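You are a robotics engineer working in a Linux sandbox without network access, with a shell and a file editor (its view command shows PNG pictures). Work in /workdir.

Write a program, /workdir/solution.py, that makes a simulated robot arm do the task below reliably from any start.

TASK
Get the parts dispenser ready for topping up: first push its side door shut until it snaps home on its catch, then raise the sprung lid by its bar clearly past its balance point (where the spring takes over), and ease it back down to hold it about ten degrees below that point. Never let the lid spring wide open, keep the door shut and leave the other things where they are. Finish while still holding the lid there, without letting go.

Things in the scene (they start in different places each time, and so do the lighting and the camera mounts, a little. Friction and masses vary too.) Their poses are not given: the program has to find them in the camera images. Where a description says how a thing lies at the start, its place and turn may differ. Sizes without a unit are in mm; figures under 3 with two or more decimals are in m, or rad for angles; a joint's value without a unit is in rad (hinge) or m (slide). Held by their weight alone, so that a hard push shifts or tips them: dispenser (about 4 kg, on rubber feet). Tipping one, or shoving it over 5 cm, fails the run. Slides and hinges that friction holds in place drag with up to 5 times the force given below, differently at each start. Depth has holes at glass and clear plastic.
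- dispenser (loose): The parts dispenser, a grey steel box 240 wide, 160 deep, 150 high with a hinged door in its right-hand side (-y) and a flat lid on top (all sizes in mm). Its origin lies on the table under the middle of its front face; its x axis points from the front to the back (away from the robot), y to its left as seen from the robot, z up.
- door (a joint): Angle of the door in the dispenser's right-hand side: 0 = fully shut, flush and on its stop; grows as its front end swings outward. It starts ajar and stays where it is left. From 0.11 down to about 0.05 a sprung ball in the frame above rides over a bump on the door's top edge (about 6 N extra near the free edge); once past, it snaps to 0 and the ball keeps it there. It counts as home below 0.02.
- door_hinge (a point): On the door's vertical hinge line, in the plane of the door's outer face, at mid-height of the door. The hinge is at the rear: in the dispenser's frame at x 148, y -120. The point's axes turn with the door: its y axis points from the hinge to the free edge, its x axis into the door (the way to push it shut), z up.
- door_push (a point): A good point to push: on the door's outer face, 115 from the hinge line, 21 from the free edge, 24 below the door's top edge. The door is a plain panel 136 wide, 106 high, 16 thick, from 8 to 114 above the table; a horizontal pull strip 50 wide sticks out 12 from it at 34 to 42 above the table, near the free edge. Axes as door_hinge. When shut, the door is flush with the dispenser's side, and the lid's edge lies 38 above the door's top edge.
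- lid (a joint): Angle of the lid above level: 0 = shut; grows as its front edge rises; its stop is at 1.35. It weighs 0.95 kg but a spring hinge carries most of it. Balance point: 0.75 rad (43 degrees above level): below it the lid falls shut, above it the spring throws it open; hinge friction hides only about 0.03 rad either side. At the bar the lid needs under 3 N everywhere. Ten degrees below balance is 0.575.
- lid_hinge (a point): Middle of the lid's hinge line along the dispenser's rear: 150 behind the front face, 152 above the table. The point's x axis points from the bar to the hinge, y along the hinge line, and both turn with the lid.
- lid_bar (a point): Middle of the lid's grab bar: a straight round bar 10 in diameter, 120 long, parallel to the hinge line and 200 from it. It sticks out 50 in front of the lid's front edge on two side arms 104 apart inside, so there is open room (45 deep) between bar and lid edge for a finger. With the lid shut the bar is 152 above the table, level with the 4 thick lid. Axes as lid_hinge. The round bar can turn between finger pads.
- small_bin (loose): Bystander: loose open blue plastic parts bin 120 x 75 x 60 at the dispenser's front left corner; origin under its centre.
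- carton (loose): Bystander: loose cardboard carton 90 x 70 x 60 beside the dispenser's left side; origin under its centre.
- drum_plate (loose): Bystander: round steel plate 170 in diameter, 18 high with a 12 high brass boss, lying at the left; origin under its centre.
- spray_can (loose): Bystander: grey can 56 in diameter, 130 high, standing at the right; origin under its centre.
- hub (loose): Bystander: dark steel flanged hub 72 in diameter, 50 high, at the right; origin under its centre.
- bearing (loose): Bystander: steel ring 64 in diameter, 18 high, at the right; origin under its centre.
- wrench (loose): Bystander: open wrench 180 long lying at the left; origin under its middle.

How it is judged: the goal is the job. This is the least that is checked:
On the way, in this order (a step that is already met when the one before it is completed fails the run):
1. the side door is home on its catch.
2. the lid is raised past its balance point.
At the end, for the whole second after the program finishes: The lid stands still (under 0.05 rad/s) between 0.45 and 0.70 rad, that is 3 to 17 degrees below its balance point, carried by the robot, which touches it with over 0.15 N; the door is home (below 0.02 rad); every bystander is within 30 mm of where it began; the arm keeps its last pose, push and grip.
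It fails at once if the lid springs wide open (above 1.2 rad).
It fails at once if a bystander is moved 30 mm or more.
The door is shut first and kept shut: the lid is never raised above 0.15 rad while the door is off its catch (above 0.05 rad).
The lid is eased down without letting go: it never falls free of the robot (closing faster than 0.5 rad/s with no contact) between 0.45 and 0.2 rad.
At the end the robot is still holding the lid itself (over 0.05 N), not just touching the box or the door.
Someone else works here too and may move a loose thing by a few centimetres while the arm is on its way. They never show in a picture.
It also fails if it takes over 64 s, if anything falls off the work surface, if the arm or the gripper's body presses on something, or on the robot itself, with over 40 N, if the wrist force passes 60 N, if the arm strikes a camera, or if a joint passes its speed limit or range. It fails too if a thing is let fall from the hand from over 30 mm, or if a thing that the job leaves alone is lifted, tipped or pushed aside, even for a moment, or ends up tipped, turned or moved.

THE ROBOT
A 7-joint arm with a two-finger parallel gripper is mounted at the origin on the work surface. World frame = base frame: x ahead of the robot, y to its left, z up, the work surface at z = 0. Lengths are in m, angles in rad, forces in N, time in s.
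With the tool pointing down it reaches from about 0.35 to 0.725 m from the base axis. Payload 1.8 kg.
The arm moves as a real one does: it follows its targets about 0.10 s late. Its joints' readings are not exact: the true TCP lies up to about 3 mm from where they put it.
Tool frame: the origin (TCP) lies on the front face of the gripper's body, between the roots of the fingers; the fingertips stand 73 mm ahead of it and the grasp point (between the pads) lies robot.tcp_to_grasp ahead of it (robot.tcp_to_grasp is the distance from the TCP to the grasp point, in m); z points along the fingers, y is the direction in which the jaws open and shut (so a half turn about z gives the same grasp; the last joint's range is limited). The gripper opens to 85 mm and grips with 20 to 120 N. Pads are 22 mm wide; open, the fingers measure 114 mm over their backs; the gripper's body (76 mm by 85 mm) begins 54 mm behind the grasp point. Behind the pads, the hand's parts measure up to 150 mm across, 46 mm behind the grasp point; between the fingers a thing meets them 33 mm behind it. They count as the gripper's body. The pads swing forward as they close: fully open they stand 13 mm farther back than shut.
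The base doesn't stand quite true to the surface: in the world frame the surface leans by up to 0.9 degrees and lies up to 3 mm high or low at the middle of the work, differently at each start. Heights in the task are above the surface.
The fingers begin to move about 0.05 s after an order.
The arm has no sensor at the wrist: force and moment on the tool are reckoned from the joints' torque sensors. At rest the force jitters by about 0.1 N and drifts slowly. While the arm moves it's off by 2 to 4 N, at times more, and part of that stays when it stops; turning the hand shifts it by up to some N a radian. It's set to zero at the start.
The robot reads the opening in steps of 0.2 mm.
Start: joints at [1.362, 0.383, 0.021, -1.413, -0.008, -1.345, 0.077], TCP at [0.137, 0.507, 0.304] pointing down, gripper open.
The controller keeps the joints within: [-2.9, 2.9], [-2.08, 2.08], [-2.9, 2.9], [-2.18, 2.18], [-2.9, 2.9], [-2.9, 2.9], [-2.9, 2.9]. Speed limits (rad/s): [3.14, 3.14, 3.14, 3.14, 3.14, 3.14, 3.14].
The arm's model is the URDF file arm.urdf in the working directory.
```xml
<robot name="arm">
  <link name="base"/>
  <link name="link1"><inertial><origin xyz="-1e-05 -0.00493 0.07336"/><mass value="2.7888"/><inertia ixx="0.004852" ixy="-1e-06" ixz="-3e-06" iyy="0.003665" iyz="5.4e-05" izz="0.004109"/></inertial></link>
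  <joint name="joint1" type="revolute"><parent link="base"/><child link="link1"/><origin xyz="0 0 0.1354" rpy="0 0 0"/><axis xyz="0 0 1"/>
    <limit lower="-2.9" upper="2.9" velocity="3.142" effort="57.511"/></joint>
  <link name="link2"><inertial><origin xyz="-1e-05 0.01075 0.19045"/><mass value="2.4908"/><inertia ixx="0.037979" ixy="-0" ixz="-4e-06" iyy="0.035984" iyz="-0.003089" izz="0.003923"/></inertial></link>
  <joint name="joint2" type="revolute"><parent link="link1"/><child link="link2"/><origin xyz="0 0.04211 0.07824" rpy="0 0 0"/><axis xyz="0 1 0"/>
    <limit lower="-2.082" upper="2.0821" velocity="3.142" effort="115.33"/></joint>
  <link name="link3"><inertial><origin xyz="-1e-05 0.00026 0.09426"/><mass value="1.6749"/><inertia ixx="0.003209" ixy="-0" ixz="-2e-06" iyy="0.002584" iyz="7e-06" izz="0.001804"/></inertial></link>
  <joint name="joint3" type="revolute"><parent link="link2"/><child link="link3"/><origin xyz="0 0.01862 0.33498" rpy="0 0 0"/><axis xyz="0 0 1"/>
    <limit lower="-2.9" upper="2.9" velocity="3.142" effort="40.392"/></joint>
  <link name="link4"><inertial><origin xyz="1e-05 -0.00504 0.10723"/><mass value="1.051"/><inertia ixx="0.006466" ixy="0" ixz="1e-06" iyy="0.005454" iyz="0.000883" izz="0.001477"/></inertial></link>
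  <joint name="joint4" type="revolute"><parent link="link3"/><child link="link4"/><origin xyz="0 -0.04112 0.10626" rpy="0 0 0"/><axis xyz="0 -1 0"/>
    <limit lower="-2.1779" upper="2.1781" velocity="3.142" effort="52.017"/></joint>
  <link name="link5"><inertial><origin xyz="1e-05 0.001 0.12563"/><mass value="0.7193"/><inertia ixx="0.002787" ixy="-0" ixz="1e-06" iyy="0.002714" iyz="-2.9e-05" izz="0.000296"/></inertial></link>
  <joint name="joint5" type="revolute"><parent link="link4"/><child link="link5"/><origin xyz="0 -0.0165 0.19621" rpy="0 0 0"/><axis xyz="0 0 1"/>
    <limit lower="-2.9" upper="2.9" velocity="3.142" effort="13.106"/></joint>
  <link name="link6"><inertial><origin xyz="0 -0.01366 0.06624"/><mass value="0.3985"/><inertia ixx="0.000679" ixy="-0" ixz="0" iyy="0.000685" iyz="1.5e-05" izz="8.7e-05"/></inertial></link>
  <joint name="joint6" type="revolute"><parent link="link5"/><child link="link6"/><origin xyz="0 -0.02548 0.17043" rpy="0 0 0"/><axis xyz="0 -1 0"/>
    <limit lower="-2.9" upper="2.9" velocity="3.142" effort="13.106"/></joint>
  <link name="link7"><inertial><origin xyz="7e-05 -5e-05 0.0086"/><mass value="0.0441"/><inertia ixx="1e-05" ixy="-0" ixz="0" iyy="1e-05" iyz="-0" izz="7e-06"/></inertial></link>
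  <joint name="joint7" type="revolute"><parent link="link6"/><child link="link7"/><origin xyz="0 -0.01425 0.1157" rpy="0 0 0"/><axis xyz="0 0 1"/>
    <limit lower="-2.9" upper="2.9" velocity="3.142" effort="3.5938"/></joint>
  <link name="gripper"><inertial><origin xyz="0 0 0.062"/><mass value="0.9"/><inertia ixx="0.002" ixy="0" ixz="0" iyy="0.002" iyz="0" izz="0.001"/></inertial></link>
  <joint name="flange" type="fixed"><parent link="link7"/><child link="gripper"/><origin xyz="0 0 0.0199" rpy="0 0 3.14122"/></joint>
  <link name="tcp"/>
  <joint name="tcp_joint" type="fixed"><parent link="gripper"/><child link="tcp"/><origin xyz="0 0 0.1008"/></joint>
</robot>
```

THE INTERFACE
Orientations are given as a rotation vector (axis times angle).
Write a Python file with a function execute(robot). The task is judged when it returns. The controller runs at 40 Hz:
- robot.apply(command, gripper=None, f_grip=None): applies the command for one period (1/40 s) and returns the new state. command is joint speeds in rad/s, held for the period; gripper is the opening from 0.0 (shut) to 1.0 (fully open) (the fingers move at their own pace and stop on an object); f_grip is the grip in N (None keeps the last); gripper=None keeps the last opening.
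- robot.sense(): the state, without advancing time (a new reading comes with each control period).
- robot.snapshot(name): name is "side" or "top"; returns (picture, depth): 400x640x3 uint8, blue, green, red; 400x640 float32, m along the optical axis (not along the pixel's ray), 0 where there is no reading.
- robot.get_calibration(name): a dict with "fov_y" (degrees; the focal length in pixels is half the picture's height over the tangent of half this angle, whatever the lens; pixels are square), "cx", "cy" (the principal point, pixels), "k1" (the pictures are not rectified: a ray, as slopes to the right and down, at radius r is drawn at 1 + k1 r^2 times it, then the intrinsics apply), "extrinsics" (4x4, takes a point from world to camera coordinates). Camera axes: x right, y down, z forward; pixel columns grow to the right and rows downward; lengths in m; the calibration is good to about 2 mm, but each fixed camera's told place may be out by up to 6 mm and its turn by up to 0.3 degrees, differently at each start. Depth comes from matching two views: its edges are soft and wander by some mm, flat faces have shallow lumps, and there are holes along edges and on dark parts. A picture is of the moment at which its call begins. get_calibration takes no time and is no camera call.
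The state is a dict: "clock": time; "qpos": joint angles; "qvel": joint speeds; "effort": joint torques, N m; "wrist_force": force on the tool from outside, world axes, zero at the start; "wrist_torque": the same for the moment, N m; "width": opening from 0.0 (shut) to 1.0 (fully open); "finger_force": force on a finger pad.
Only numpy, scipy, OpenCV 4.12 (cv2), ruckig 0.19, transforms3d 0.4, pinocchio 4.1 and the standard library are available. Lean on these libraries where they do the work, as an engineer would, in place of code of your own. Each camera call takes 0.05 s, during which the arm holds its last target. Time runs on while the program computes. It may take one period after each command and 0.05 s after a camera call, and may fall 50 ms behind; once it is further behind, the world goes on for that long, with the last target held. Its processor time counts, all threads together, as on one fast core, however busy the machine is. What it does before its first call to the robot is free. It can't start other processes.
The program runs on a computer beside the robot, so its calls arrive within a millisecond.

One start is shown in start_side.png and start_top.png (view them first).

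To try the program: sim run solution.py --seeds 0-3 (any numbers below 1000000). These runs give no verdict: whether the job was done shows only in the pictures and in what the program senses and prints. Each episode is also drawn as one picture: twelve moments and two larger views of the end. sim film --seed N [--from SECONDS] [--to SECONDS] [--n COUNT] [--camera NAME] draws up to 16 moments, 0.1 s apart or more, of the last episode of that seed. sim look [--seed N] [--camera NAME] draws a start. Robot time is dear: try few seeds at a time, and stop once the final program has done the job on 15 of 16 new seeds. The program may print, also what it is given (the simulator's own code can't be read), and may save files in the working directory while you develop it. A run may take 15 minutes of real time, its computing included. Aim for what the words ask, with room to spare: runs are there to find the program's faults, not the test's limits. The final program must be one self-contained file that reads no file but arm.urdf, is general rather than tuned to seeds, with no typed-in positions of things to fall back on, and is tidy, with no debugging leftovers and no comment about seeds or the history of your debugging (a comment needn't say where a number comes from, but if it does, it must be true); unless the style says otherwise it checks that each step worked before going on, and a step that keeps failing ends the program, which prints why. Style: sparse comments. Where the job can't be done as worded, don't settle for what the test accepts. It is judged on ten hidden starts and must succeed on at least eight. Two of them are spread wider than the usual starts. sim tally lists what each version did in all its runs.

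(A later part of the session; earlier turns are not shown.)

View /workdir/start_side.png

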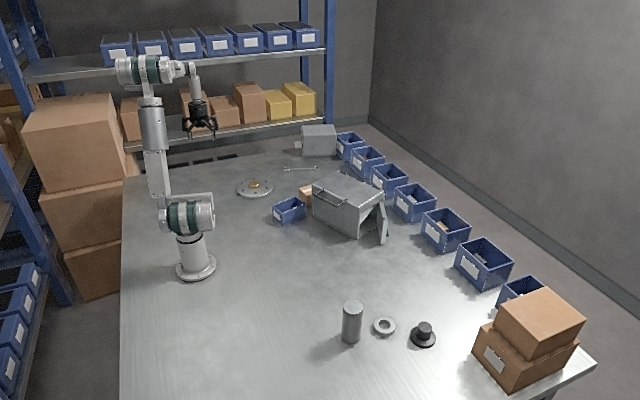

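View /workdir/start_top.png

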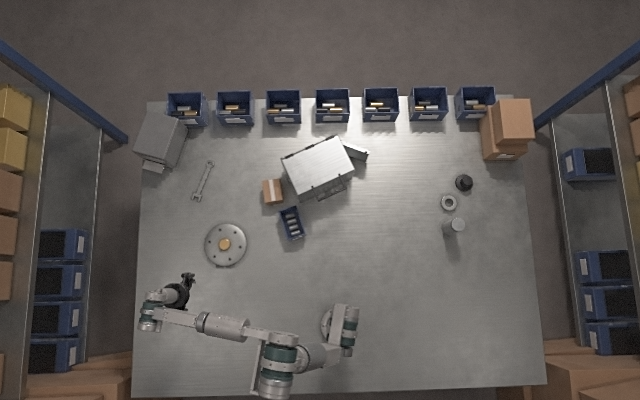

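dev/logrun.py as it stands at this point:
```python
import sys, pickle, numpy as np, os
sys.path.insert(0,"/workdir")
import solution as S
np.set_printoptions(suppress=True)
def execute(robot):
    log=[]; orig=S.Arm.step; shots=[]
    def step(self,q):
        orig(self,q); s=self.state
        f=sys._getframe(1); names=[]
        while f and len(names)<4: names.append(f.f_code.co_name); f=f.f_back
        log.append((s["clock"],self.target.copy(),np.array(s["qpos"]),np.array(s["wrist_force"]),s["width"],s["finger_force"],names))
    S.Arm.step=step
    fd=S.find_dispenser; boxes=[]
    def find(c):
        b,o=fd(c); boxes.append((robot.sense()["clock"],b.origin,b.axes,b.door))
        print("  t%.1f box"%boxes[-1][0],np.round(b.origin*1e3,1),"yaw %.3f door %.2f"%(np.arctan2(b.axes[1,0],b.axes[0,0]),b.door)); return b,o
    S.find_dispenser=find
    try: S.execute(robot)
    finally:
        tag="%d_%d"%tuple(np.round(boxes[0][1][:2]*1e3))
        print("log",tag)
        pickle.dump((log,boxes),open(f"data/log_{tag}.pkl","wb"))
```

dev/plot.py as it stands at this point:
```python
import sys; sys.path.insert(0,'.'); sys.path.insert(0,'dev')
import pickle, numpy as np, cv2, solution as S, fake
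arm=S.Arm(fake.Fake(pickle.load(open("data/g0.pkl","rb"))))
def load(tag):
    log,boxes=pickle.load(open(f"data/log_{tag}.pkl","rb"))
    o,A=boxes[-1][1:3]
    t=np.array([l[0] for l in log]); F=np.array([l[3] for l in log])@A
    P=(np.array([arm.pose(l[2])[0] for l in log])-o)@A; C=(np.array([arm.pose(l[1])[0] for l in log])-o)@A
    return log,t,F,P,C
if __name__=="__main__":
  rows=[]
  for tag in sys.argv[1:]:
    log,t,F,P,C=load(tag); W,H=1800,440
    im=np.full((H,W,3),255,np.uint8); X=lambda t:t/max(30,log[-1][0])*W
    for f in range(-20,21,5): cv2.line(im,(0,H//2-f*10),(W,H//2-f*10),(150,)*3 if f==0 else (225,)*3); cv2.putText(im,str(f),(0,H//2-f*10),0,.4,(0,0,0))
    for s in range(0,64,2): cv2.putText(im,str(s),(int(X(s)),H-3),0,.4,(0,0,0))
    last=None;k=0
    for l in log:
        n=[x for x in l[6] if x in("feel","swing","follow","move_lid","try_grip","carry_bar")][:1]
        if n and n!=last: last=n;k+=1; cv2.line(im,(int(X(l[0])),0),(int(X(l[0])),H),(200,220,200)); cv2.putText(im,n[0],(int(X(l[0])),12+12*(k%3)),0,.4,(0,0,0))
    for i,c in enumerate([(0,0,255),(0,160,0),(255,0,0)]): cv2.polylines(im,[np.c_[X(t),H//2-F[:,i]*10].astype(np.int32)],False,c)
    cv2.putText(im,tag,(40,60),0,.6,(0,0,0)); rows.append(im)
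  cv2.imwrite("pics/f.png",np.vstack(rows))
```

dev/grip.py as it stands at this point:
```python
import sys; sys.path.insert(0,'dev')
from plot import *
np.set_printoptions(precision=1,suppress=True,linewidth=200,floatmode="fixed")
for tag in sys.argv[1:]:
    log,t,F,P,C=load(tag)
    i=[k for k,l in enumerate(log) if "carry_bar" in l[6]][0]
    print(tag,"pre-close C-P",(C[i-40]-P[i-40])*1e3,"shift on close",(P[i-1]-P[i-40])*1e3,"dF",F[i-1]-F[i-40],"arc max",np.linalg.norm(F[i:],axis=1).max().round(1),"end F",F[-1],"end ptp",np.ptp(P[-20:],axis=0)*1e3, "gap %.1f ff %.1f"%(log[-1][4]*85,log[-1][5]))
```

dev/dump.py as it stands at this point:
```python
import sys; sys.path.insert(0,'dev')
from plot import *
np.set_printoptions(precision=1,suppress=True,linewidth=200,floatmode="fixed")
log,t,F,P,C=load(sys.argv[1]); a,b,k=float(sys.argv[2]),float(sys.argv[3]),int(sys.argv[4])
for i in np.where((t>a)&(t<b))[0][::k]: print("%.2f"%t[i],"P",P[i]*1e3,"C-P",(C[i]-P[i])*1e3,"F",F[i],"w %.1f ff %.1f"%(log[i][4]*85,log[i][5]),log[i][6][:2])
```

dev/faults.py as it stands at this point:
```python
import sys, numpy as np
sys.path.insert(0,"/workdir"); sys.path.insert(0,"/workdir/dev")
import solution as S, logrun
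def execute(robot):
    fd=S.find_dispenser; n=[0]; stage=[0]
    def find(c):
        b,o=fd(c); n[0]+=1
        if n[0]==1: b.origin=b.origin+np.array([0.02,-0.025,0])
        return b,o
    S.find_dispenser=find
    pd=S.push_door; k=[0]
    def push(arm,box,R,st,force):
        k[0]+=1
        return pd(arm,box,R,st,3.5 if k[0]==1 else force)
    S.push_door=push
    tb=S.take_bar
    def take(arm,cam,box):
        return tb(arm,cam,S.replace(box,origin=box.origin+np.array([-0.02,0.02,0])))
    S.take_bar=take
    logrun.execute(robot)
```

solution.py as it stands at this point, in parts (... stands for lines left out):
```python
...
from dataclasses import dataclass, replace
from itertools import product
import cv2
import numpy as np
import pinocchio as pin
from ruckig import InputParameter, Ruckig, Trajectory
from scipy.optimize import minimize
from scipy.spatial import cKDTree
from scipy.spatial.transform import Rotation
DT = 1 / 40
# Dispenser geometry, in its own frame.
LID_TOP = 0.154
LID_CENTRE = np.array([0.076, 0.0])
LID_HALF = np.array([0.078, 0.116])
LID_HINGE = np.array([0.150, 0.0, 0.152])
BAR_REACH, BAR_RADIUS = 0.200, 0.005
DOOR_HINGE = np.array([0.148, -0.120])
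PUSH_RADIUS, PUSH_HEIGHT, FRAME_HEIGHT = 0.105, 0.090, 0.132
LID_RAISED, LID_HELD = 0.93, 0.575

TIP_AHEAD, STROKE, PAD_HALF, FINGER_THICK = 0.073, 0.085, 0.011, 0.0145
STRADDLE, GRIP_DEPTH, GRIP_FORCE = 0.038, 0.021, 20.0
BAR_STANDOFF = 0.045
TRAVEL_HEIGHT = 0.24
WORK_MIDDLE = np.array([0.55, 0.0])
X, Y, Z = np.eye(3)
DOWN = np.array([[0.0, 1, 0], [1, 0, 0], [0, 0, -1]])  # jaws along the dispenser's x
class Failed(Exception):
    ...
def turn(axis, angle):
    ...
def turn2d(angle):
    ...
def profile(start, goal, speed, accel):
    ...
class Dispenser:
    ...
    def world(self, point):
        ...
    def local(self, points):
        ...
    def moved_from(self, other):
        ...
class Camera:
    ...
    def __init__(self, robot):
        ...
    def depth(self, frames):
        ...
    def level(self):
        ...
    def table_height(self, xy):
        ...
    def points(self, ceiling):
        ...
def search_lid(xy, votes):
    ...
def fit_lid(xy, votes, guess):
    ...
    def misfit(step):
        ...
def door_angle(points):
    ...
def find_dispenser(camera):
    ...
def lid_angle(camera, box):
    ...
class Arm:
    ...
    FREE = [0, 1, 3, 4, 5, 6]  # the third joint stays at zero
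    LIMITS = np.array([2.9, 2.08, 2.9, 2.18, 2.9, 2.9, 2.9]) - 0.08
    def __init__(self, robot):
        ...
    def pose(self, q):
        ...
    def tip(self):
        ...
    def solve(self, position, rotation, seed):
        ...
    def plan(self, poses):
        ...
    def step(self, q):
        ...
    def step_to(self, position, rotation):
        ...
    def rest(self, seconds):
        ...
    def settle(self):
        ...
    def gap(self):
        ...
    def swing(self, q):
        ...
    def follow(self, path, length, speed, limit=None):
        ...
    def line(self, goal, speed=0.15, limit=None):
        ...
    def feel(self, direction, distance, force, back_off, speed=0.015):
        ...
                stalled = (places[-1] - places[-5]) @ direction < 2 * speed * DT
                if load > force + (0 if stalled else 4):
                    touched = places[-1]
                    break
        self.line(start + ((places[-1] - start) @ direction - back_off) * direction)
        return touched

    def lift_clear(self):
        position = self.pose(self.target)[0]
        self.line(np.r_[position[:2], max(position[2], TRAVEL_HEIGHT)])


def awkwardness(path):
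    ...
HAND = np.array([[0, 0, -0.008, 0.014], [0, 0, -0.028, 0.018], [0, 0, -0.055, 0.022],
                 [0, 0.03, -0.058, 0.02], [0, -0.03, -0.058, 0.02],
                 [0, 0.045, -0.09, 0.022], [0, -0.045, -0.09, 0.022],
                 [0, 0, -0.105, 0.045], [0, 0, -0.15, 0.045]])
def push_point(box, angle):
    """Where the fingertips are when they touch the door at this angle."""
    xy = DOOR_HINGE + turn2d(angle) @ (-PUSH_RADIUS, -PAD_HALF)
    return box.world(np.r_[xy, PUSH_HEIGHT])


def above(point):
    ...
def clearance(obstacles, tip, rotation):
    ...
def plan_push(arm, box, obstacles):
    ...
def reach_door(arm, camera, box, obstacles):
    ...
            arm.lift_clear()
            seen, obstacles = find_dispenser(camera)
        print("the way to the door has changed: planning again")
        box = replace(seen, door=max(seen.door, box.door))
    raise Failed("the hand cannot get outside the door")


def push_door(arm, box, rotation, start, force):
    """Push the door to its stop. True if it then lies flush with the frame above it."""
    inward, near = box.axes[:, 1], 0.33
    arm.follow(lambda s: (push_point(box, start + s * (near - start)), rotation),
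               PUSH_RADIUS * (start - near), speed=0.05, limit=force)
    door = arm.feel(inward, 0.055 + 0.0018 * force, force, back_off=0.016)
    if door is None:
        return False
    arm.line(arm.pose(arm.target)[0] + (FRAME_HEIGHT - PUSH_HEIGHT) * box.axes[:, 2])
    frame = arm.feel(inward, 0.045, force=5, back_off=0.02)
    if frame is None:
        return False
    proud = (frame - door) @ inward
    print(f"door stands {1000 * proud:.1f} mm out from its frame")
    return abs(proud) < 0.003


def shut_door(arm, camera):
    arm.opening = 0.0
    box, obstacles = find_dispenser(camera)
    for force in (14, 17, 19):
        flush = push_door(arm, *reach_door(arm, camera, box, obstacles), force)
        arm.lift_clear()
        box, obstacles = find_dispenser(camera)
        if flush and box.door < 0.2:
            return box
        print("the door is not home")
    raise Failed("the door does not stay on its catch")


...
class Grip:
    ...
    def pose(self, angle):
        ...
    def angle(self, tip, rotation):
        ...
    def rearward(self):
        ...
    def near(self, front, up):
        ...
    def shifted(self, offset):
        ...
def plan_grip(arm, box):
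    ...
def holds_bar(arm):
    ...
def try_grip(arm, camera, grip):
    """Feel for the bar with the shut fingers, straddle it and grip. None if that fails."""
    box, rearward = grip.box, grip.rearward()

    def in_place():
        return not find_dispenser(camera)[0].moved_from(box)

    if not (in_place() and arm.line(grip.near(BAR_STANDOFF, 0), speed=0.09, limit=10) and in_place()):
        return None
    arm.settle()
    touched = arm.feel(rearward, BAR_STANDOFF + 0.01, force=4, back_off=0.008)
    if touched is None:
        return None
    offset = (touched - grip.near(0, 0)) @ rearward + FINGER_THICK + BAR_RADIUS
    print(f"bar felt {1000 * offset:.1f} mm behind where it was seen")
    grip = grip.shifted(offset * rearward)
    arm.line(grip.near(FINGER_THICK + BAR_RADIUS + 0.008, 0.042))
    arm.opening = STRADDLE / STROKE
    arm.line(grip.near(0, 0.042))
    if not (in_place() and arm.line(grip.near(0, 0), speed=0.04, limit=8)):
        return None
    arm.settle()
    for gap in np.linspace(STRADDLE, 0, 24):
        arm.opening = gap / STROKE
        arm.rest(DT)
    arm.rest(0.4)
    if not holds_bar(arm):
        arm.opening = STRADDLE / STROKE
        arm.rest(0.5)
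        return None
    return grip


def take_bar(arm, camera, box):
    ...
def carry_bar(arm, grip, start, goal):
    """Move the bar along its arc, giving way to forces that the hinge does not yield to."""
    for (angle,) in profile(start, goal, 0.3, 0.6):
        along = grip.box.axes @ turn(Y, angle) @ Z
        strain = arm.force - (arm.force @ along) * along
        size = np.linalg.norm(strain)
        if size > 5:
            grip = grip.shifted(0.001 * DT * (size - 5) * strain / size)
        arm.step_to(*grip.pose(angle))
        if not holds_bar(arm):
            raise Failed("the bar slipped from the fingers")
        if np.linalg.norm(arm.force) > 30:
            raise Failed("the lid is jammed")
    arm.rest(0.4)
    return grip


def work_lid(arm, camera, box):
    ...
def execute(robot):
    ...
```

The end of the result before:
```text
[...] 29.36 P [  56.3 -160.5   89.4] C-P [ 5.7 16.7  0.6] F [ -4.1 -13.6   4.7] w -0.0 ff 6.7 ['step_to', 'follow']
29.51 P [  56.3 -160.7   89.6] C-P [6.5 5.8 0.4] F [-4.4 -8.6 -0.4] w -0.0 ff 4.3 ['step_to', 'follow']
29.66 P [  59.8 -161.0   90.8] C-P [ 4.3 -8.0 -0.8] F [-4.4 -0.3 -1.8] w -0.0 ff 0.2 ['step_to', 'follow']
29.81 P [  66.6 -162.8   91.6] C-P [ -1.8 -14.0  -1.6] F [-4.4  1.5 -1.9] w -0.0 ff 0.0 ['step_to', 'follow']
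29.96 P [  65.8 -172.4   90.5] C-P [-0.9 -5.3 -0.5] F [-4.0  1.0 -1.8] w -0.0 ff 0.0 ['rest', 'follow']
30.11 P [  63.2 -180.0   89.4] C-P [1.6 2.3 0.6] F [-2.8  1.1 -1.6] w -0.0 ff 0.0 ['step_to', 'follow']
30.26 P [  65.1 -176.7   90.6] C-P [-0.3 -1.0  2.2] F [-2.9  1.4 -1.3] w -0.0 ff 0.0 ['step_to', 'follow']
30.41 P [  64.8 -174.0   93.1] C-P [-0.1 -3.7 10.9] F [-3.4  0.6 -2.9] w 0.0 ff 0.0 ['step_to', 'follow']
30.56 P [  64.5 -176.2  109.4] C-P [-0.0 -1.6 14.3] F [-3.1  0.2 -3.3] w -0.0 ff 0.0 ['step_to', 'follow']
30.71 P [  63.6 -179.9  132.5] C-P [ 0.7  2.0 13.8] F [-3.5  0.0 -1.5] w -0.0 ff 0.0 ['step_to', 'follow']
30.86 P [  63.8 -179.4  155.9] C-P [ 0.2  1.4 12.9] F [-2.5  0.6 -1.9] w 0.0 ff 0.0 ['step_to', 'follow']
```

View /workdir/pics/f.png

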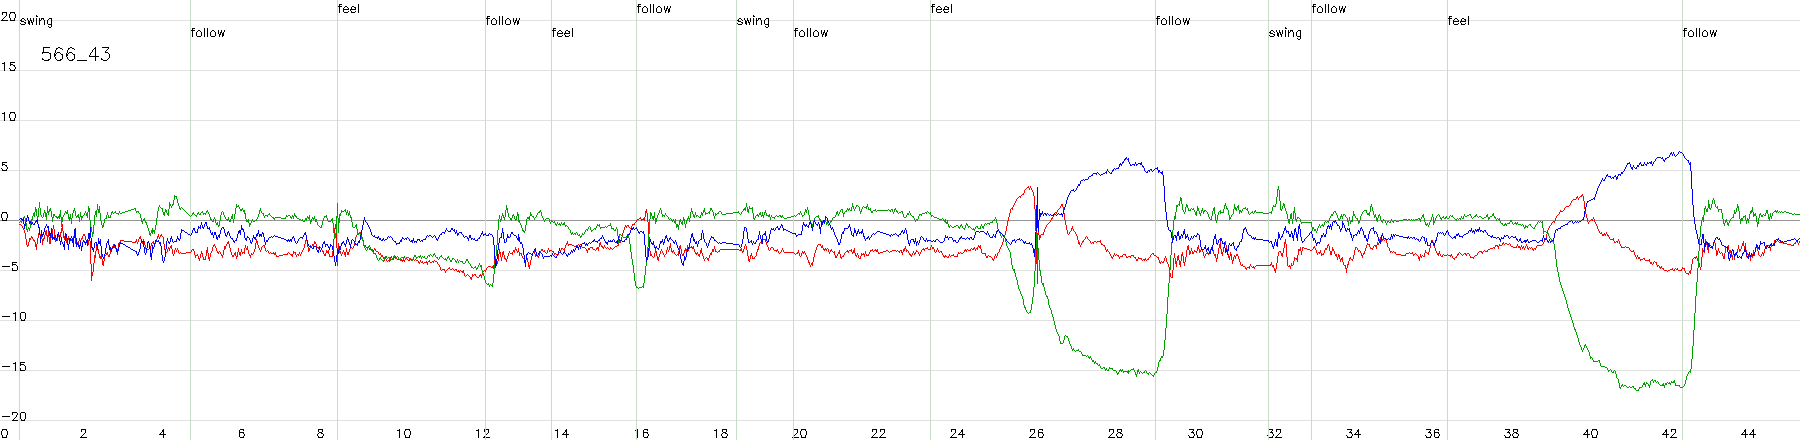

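```bash
cd /workdir; python3 - <<'E'
s=open("solution.py").read()
def sub(a,b):
    global s
    assert s.count(a)==1,a
    s=s.replace(a,b)
def between(a,b,new):
    global s
    i=s.index(a); j=s.index(b,i)
    s=s[:i]+new+s[j:]
sub("PUSH_RADIUS, PUSH_HEIGHT, FRAME_HEIGHT = 0.105, 0.090, 0.132","PUSH_RADIUS, PUSH_HEIGHT, FRAME_HEIGHT = 0.120, 0.096, 0.132")
between("    def feel(","    def lift_clear",'''    def feel(self, direction, distance, back_off, touch=3.5, press=0.0, speed=0.012):
        """Creep until something resists, then back off. Returns the place met, or None.

        With press, go on until the thing gives way or withstands that force.
        """
        start, rotation = self.pose(self.target)
        loads, places, met = [], [], None
        for done in np.arange(speed * DT, distance, speed * DT):
            self.step_to(start + done * direction, rotation)
            loads.append(-self.force @ direction)
            places.append(self.tip())
            if met is None and len(loads) > 14:
                # The force reading wanders as the joints move, so its zero is taken under way.
                zero = np.median(loads[max(8, len(loads) - 45):][:6])
                stalled = (places[-1] - places[-5]) @ direction < 2 * speed * DT
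                if loads[-1] - zero > touch + (0 if stalled else 3):
                    met = places[-1]
            if met is not None and (loads[-1] - zero > press or (places[-1] - met) @ direction > 0.005):
                break
        self.line(start + ((places[-1] - start) @ direction - back_off) * direction)
        return met

''')
sub("""    xy = DOOR_HINGE + turn2d(angle) @ (-PUSH_RADIUS, -PAD_HALF)
""","""    radius = np.interp(angle, (0.3, 0.8), (PUSH_RADIUS, PUSH_RADIUS - 0.015))
    xy = DOOR_HINGE + turn2d(angle) @ (-radius, -PAD_HALF)
""")
between("def push_door(","    if frame is None:",'''def push_door(arm, box, rotation, start, force):
    """Push the door over its catch. True if it then lies flush with the frame above it."""
    inward, up, near = box.axes[:, 1], box.axes[:, 2], 0.3
    arm.follow(lambda s: (push_point(box, start + s * (near - start)), rotation),
               PUSH_RADIUS * (start - near), speed=0.05, limit=10)
    # The box slides at little more than the catch's force: bear down, and stop at the snap.
    slant = inward * np.cos(0.2) - up * np.sin(0.2)
    if arm.feel(slant, 0.075, back_off=0.005, touch=4.5, press=force, speed=0.015) is None:
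        return False
    door = arm.feel(inward, 0.035, back_off=0.012)
    if door is None:
        return False
    tip = arm.pose(arm.target)[0]
    arm.line(tip + (FRAME_HEIGHT - box.local(tip)[2]) * up)
    frame = arm.feel(inward, 0.04, back_off=0.02)
''')
sub("for force in (14, 17, 19):","for force in (13, 16, 18):")
sub("arm.feel(rearward, BAR_STANDOFF + 0.01, force=4, back_off=0.008)","arm.feel(rearward, BAR_STANDOFF + 0.01, back_off=0.008)")
sub("""        if size > 5:
            grip = grip.shifted(0.001 * DT * (size - 5) * strain / size)""","""        if size > 3:
            grip = grip.shifted(0.0015 * DT * (size - 3) * strain / size)""")
open("solution.py","w").write(s)
E
sed -i 's/3.5 if k\[0\]==1/1 if k[0]==1/' dev/faults.py
sim run dev/faults.py --seeds 9-9; sim run dev/logrun.py --seeds 6-8
```

```text
seed 9: ran (56.36 s, 0.33 s of it while the program computed)
  peaks (forces smoothed over 0.04 s; joint_speed as a share of its limit): {'wrist_N': 9.65, 'joint_speed': 0.39}
  printed:
      t0.3 box [566.3  42.6  -0.4] yaw 0.370 door 0.65
      t3.2 box [546.8  68.   -0.4] yaw 0.370 door 0.65
    the way to the door has changed: planning again
      t4.7 box [546.7  68.   -0.4] yaw 0.372 door 0.65
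      t7.0 box [547.1  67.8  -0.4] yaw 0.369 door 0.64
    door stands 11.5 mm out from its frame
      t19.4 box [546.8  67.5  -0.4] yaw 0.364 door 0.00
    the door is not home
      t21.0 box [547.1  67.8  -0.4] yaw 0.373 door 0.00
      t23.4 box [546.9  66.9  -0.4] yaw 0.371 door 0.70
    door stands -0.2 mm out from its frame
      t34.8 box [546.5  69.1  -0.4] yaw 0.373 door 0.00
      t36.7 box [546.   66.8  -0.4] yaw 0.373 door 0.00
    the bar is not where it was seen: looking again
      t37.1 box [546.7  65.6  -0.4] yaw 0.383 door 0.00
      t38.2 box [546.4  69.   -0.4] yaw 0.368 door 0.00
      t40.1 box [546.1  68.5  -0.4] yaw 0.374 door 0.00
    bar felt -4.2 mm behind where it was seen
      t45.1 box [546.   68.4  -0.4] yaw 0.366 door 0.00
    lid at 0.929 rad by the arm, 0.933 by the camera
    lid at 0.574 rad by the arm, 0.564 by the camera
    done: door shut, lid held below its balance point
    log 566_43
seed 9 drawn, picture: /workdir/pics/film_20_9.png
1 run
seed 6: ran (40.47 s, 0.12 s of it while the program computed)
  peaks (forces smoothed over 0.04 s; joint_speed as a share of its limit): {'wrist_N': 11.06, 'joint_speed': 0.39}
  printed:
      t0.3 box [532.   76.4   0. ] yaw 0.028 door 0.74
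      t3.1 box [531.2  75.4   0. ] yaw 0.036 door 0.73
      t5.5 box [531.1  75.4   0. ] yaw 0.039 door 0.73
    door stands -0.2 mm out from its frame
      t18.4 box [531.6  76.1   0. ] yaw 0.036 door 0.00
      t21.5 box [530.1  75.8   0. ] yaw 0.042 door 0.00
      t23.5 box [531.1  76.1   0. ] yaw 0.033 door 0.00
    bar felt 4.9 mm behind where it was seen
      t29.2 box [529.6  74.9   0. ] yaw 0.043 door 0.00
    lid at 0.931 rad by the arm, 0.927 by the camera
    lid at 0.575 rad by the arm, 0.577 by the camera
    done: door shut, lid held below its balance point
    log 532_76
seed 7: ran (39.54 s, 0.12 s of it while the program computed)
  peaks (forces smoothed over 0.04 s; joint_speed as a share of its limit): {'wrist_N': 10.53, 'joint_speed': 0.4}
  printed:
      t0.3 box [557.4  49.5   0.6] yaw 0.032 door 0.50
      t3.2 box [558.5  49.5   0.6] yaw 0.030 door 0.49
      t5.5 box [557.8  48.6   0.6] yaw 0.034 door 0.48
    door stands -0.0 mm out from its frame
      t17.3 box [557.8  48.5   0.6] yaw 0.040 door 0.00
      t20.5 box [558.1  49.5   0.6] yaw 0.030 door 0.00
      t22.5 box [558.5  50.4   0.6] yaw 0.024 door 0.00
    bar felt 5.8 mm behind where it was seen
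      t28.2 box [558.5  50.    0.6] yaw 0.027 door 0.00
    lid at 0.930 rad by the arm, 0.930 by the camera
    lid at 0.574 rad by the arm, 0.566 by the camera
    done: door shut, lid held below its balance point
    log 557_49
seed 8: ran (40.07 s, 0.17 s of it while the program computed)
  peaks (forces smoothed over 0.04 s; joint_speed as a share of its limit): {'wrist_N': 10.84, 'joint_speed': 0.39}
  printed:
      t0.3 box [558.7 153.2  -0.2] yaw 0.337 door 0.71
      t3.1 box [559.2 153.4  -0.2] yaw 0.330 door 0.71
      t5.4 box [559.  153.1  -0.2] yaw 0.330 door 0.71
    door stands -0.1 mm out from its frame
      t18.5 box [558.5 154.   -0.2] yaw 0.329 door 0.00
      t21.3 box [557.5 152.6  -0.2] yaw 0.348 door 0.00
      t23.2 box [557.5 153.4  -0.2] yaw 0.334 door 0.00
    bar felt 4.0 mm behind where it was seen
      t28.8 box [557.9 152.7  -0.2] yaw 0.345 door 0.00
    lid at 0.930 rad by the arm, 0.929 by the camera
    lid at 0.575 rad by the arm, 0.562 by the camera
    done: door shut, lid held below its balance point
    log 559_153
seed 6 drawn, picture: /workdir/pics/film_23_6.png
seed 7 drawn, picture: /workdir/pics/film_23_7.png
seed 8 drawn, picture: /workdir/pics/film_23_8.png
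3 run
```

```bash
cd /workdir; python3 dev/plot.py 566_43 532_76 557_49 559_153; python3 dev/grip.py 566_43 532_76 557_49 559_153; python3 dev/dump.py 532_76 8 14 5
```

View /workdir/pics/f.png

```text
566_43 pre-close C-P [-0.1 -0.4  0.1] shift on close [-1.0 -0.1 -0.1] dF [-1.3  0.8  2.6] arc max 10.1 end F [-3.8 -0.2  0.5] end ptp [0.0 0.1 0.1] gap 9.1 ff 19.8
532_76 pre-close C-P [ 0.0 -0.0  0.0] shift on close [-0.9 -0.1 -0.1] dF [-0.6  0.0 -0.1] arc max 8.4 end F [-0.3 -2.1  1.0] end ptp [0.0 0.0 0.1] gap 9.1 ff 19.7
557_49 pre-close C-P [ 0.1 -0.5  0.1] shift on close [-0.8 -0.1 -0.0] dF [-0.8  0.3  0.9] arc max 7.0 end F [1.1 0.2 0.1] end ptp [0.1 0.1 0.1] gap 9.1 ff 19.8
559_153 pre-close C-P [-0.0 -0.1  0.0] shift on close [-0.9  0.1 -0.0] dF [0.2 0.2 0.2] arc max 8.2 end F [ 1.5 -3.2  0.4] end ptp [0.0 0.1 0.1] gap 9.1 ff 19.7
8.02 P [  36.4 -165.3   95.9] C-P [0.2 0.1 0.1] F [ 1.0 -4.7 -0.6] w -0.0 ff 0.7 ['rest', 'follow']
8.14 P [  36.4 -165.2   95.8] C-P [ 0.2  1.2 -0.0] F [ 0.7 -5.2 -0.2] w -0.0 ff 0.7 ['step_to', 'feel']
8.27 P [  36.2 -163.9   95.6] C-P [ 0.5  1.7 -0.2] F [ 0.2 -5.2  0.4] w -0.0 ff 0.7 ['step_to', 'feel']
8.39 P [  35.8 -162.4   95.0] C-P [0.9 2.0 0.0] F [-0.6 -5.3  0.5] w -0.0 ff 0.7 ['step_to', 'feel']
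8.52 P [  35.6 -160.9   94.4] C-P [1.1 2.3 0.2] F [-1.0 -5.0  0.7] w -0.0 ff 0.7 ['step_to', 'feel']
8.64 P [  35.5 -160.2   94.0] C-P [1.2 3.6 0.3] F [-1.0 -4.8  0.9] w -0.0 ff 0.7 ['step_to', 'feel']
8.77 P [  35.3 -159.9   93.6] C-P [1.4 5.1 0.3] F [-0.9 -5.2  1.0] w -0.0 ff 0.7 ['step_to', 'feel']
8.89 P [  35.2 -156.8   92.9] C-P [1.6 3.8 0.6] F [-2.0 -5.8  0.8] w 0.0 ff 0.7 ['step_to', 'feel']
9.02 P [  35.4 -154.1   92.4] C-P [1.4 2.9 0.7] F [-1.7 -5.2  0.2] w 0.0 ff 0.7 ['step_to', 'feel']
9.14 P [  35.6 -151.8   92.2] C-P [1.2 2.4 0.6] F [-2.0 -5.8 -0.3] w 0.0 ff 0.7 ['step_to', 'feel']
9.27 P [  36.0 -149.5   92.0] C-P [0.9 2.0 0.4] F [-2.0 -6.9 -0.8] w 0.0 ff 0.7 ['step_to', 'feel']
9.39 P [  36.3 -147.3   91.8] C-P [0.6 1.7 0.2] F [-1.9 -7.5 -1.1] w 0.0 ff 0.7 ['step_to', 'feel']
9.52 P [  36.5 -145.2   91.7] C-P [0.4 1.4 0.0] F [-2.0 -7.7 -0.8] w 0.0 ff 0.7 ['step_to', 'feel']
9.64 P [  36.8 -143.2   91.5] C-P [ 0.1  1.3 -0.2] F [-1.6 -7.4 -0.4] w 0.0 ff 0.7 ['step_to', 'feel']
9.77 P [  37.0 -141.3   91.2] C-P [-0.0  1.1 -0.3] F [-1.7 -7.2 -0.5] w 0.0 ff 0.7 ['step_to', 'feel']
9.89 P [  37.1 -139.3   91.0] C-P [-0.1  1.0 -0.4] F [-1.9 -6.8 -0.4] w 0.0 ff 0.7 ['step_to', 'feel']
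10.02 P [  37.1 -137.7   90.6] C-P [-0.1  1.3 -0.4] F [-1.6 -6.7  0.5] w 0.0 ff 1.1 ['step_to', 'feel']
10.14 P [  37.1 -137.3   90.5] C-P [-0.1  2.7 -0.6] F [-2.1 -8.1  2.3] w -0.0 ff 1.9 ['step_to', 'feel']
10.27 P [  37.1 -136.9   90.2] C-P [-0.0  4.1 -0.8] F [ -2.0 -10.2   4.1] w -0.0 ff 2.8 ['step_to', 'feel']
10.39 P [  37.1 -136.6   90.1] C-P [ 0.0  5.7 -1.0] F [ -2.7 -11.9   5.8] w -0.0 ff 3.6 ['step_to', 'feel']
10.52 P [  37.1 -136.4   89.9] C-P [ 0.1  7.3 -1.2] F [ -2.3 -12.4   6.3] w -0.0 ff 3.8 ['step_to', 'feel']
10.64 P [  37.0 -134.4   89.5] C-P [ 0.2  7.2 -1.2] F [ -3.3 -12.2   6.1] w -0.0 ff 3.6 ['step_to', 'feel']
10.77 P [  37.1 -128.9   88.9] C-P [ 0.1  3.0 -0.9] F [-3.8 -6.8  0.5] w 0.0 ff 0.9 ['step_to', 'follow']
10.89 P [  37.6 -125.0   88.6] C-P [-0.5 -2.5 -0.2] F [-2.4 -5.5  0.7] w 0.0 ff 1.3 ['step_to', 'follow']
11.02 P [  36.8 -125.1   88.9] C-P [ 0.3 -7.3  0.5] F [-2.0 -4.7 -1.8] w 0.0 ff 0.3 ['step_to', 'follow']
11.14 P [  37.3 -125.2   90.7] C-P [ -0.3 -10.2  -0.7] F [-2.0 -4.7 -2.0] w -0.0 ff 0.0 ['step_to', 'follow']
11.27 P [  37.9 -128.3   91.1] C-P [-0.8 -7.2 -1.1] F [-1.0 -3.9 -0.8] w 0.0 ff 0.0 ['rest', 'follow']
11.39 P [  37.5 -131.4   90.6] C-P [-0.5 -3.8 -0.6] F [-1.5 -3.5 -0.4] w 0.0 ff 0.0 ['step_to', 'feel']
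11.52 P [  37.1 -133.8   90.4] C-P [-0.0  0.1 -0.4] F [-0.9 -3.2 -0.3] w 0.0 ff 0.0 ['step_to', 'feel']
11.64 P [  37.3 -134.7   90.2] C-P [-0.2  2.5 -0.2] F [-0.9 -3.7 -0.6] w 0.0 ff 0.0 ['step_to', 'feel']
11.77 P [  38.1 -133.8   90.0] C-P [-1.0  3.1  0.0] F [-0.6 -4.0 -0.3] w 0.0 ff 0.0 ['step_to', 'feel']
11.89 P [  37.5 -131.5   88.8] C-P [-0.3  2.3  1.1] F [-1.5 -4.4 -0.7] w 0.0 ff 0.0 ['step_to', 'feel']
12.02 P [  37.1 -129.1   88.5] C-P [0.1 1.4 1.5] F [-1.6 -4.2 -0.7] w 0.0 ff 0.0 ['step_to', 'feel']
12.14 P [  37.0 -127.4   89.0] C-P [0.1 1.2 1.0] F [-1.8 -4.9 -1.3] w 0.0 ff 0.0 ['step_to', 'feel']
12.27 P [  37.1 -125.8   89.5] C-P [0.1 1.1 0.5] F [-1.9 -5.0 -1.1] w 0.0 ff 0.0 ['step_to', 'feel']
12.39 P [  37.0 -125.1   89.6] C-P [0.2 1.9 0.4] F [-1.8 -6.2 -0.5] w 0.0 ff 0.4 ['step_to', 'feel']
12.52 P [  36.9 -125.1   89.6] C-P [0.3 3.4 0.4] F [-0.9 -6.7 -0.6] w 0.0 ff 0.6 ['step_to', 'feel']
12.64 P [  36.8 -125.1   89.6] C-P [0.4 4.9 0.4] F [ 0.0 -7.1 -0.9] w 0.0 ff 0.7 ['step_to', 'feel']
12.77 P [  36.4 -125.1   89.5] C-P [0.9 6.4 0.5] F [ 0.1 -8.4  0.3] w 0.0 ff 1.3 ['step_to', 'feel']
12.89 P [  36.4 -125.0   89.5] C-P [0.9 5.3 0.5] F [  0.4 -10.0   0.9] w 0.0 ff 2.3 ['step_to', 'follow']
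13.02 P [  36.4 -125.0   89.6] C-P [ 0.8 -0.6  0.4] F [ 0.9 -9.1 -0.9] w 0.0 ff 2.0 ['step_to', 'follow']
13.14 P [  35.1 -125.2   90.9] C-P [ 1.9 -8.1 -0.9] F [-1.5 -5.0 -1.8] w 0.0 ff 0.1 ['step_to', 'follow']
13.27 P [  37.5 -125.7   91.5] C-P [ -0.5 -11.2  -1.5] F [-1.1 -4.5 -1.1] w 0.0 ff 0.0 ['step_to', 'follow']
13.39 P [  37.8 -129.2   90.9] C-P [-0.8 -7.9 -0.9] F [-1.0 -4.0 -1.5] w 0.0 ff 0.0 ['rest', 'follow']
13.52 P [  37.4 -132.9   90.4] C-P [-0.4 -4.1 -0.4] F [-0.8 -3.8 -1.7] w 0.0 ff 0.0 ['step_to', 'follow']
13.64 P [  36.9 -135.7   90.3] C-P [ 0.1 -1.4  1.5] F [-0.8 -4.4 -1.1] w 0.0 ff 0.0 ['step_to', 'follow']
13.77 P [  36.1 -137.4   91.3] C-P [0.9 0.4 8.0] F [-0.8 -4.0 -2.0] w 0.0 ff 0.0 ['step_to', 'follow']
13.89 P [  35.8 -138.8  100.2] C-P [ 1.2  1.8 11.6] F [-0.9 -5.3 -2.5] w 0.0 ff 0.0 ['step_to', 'follow']
```

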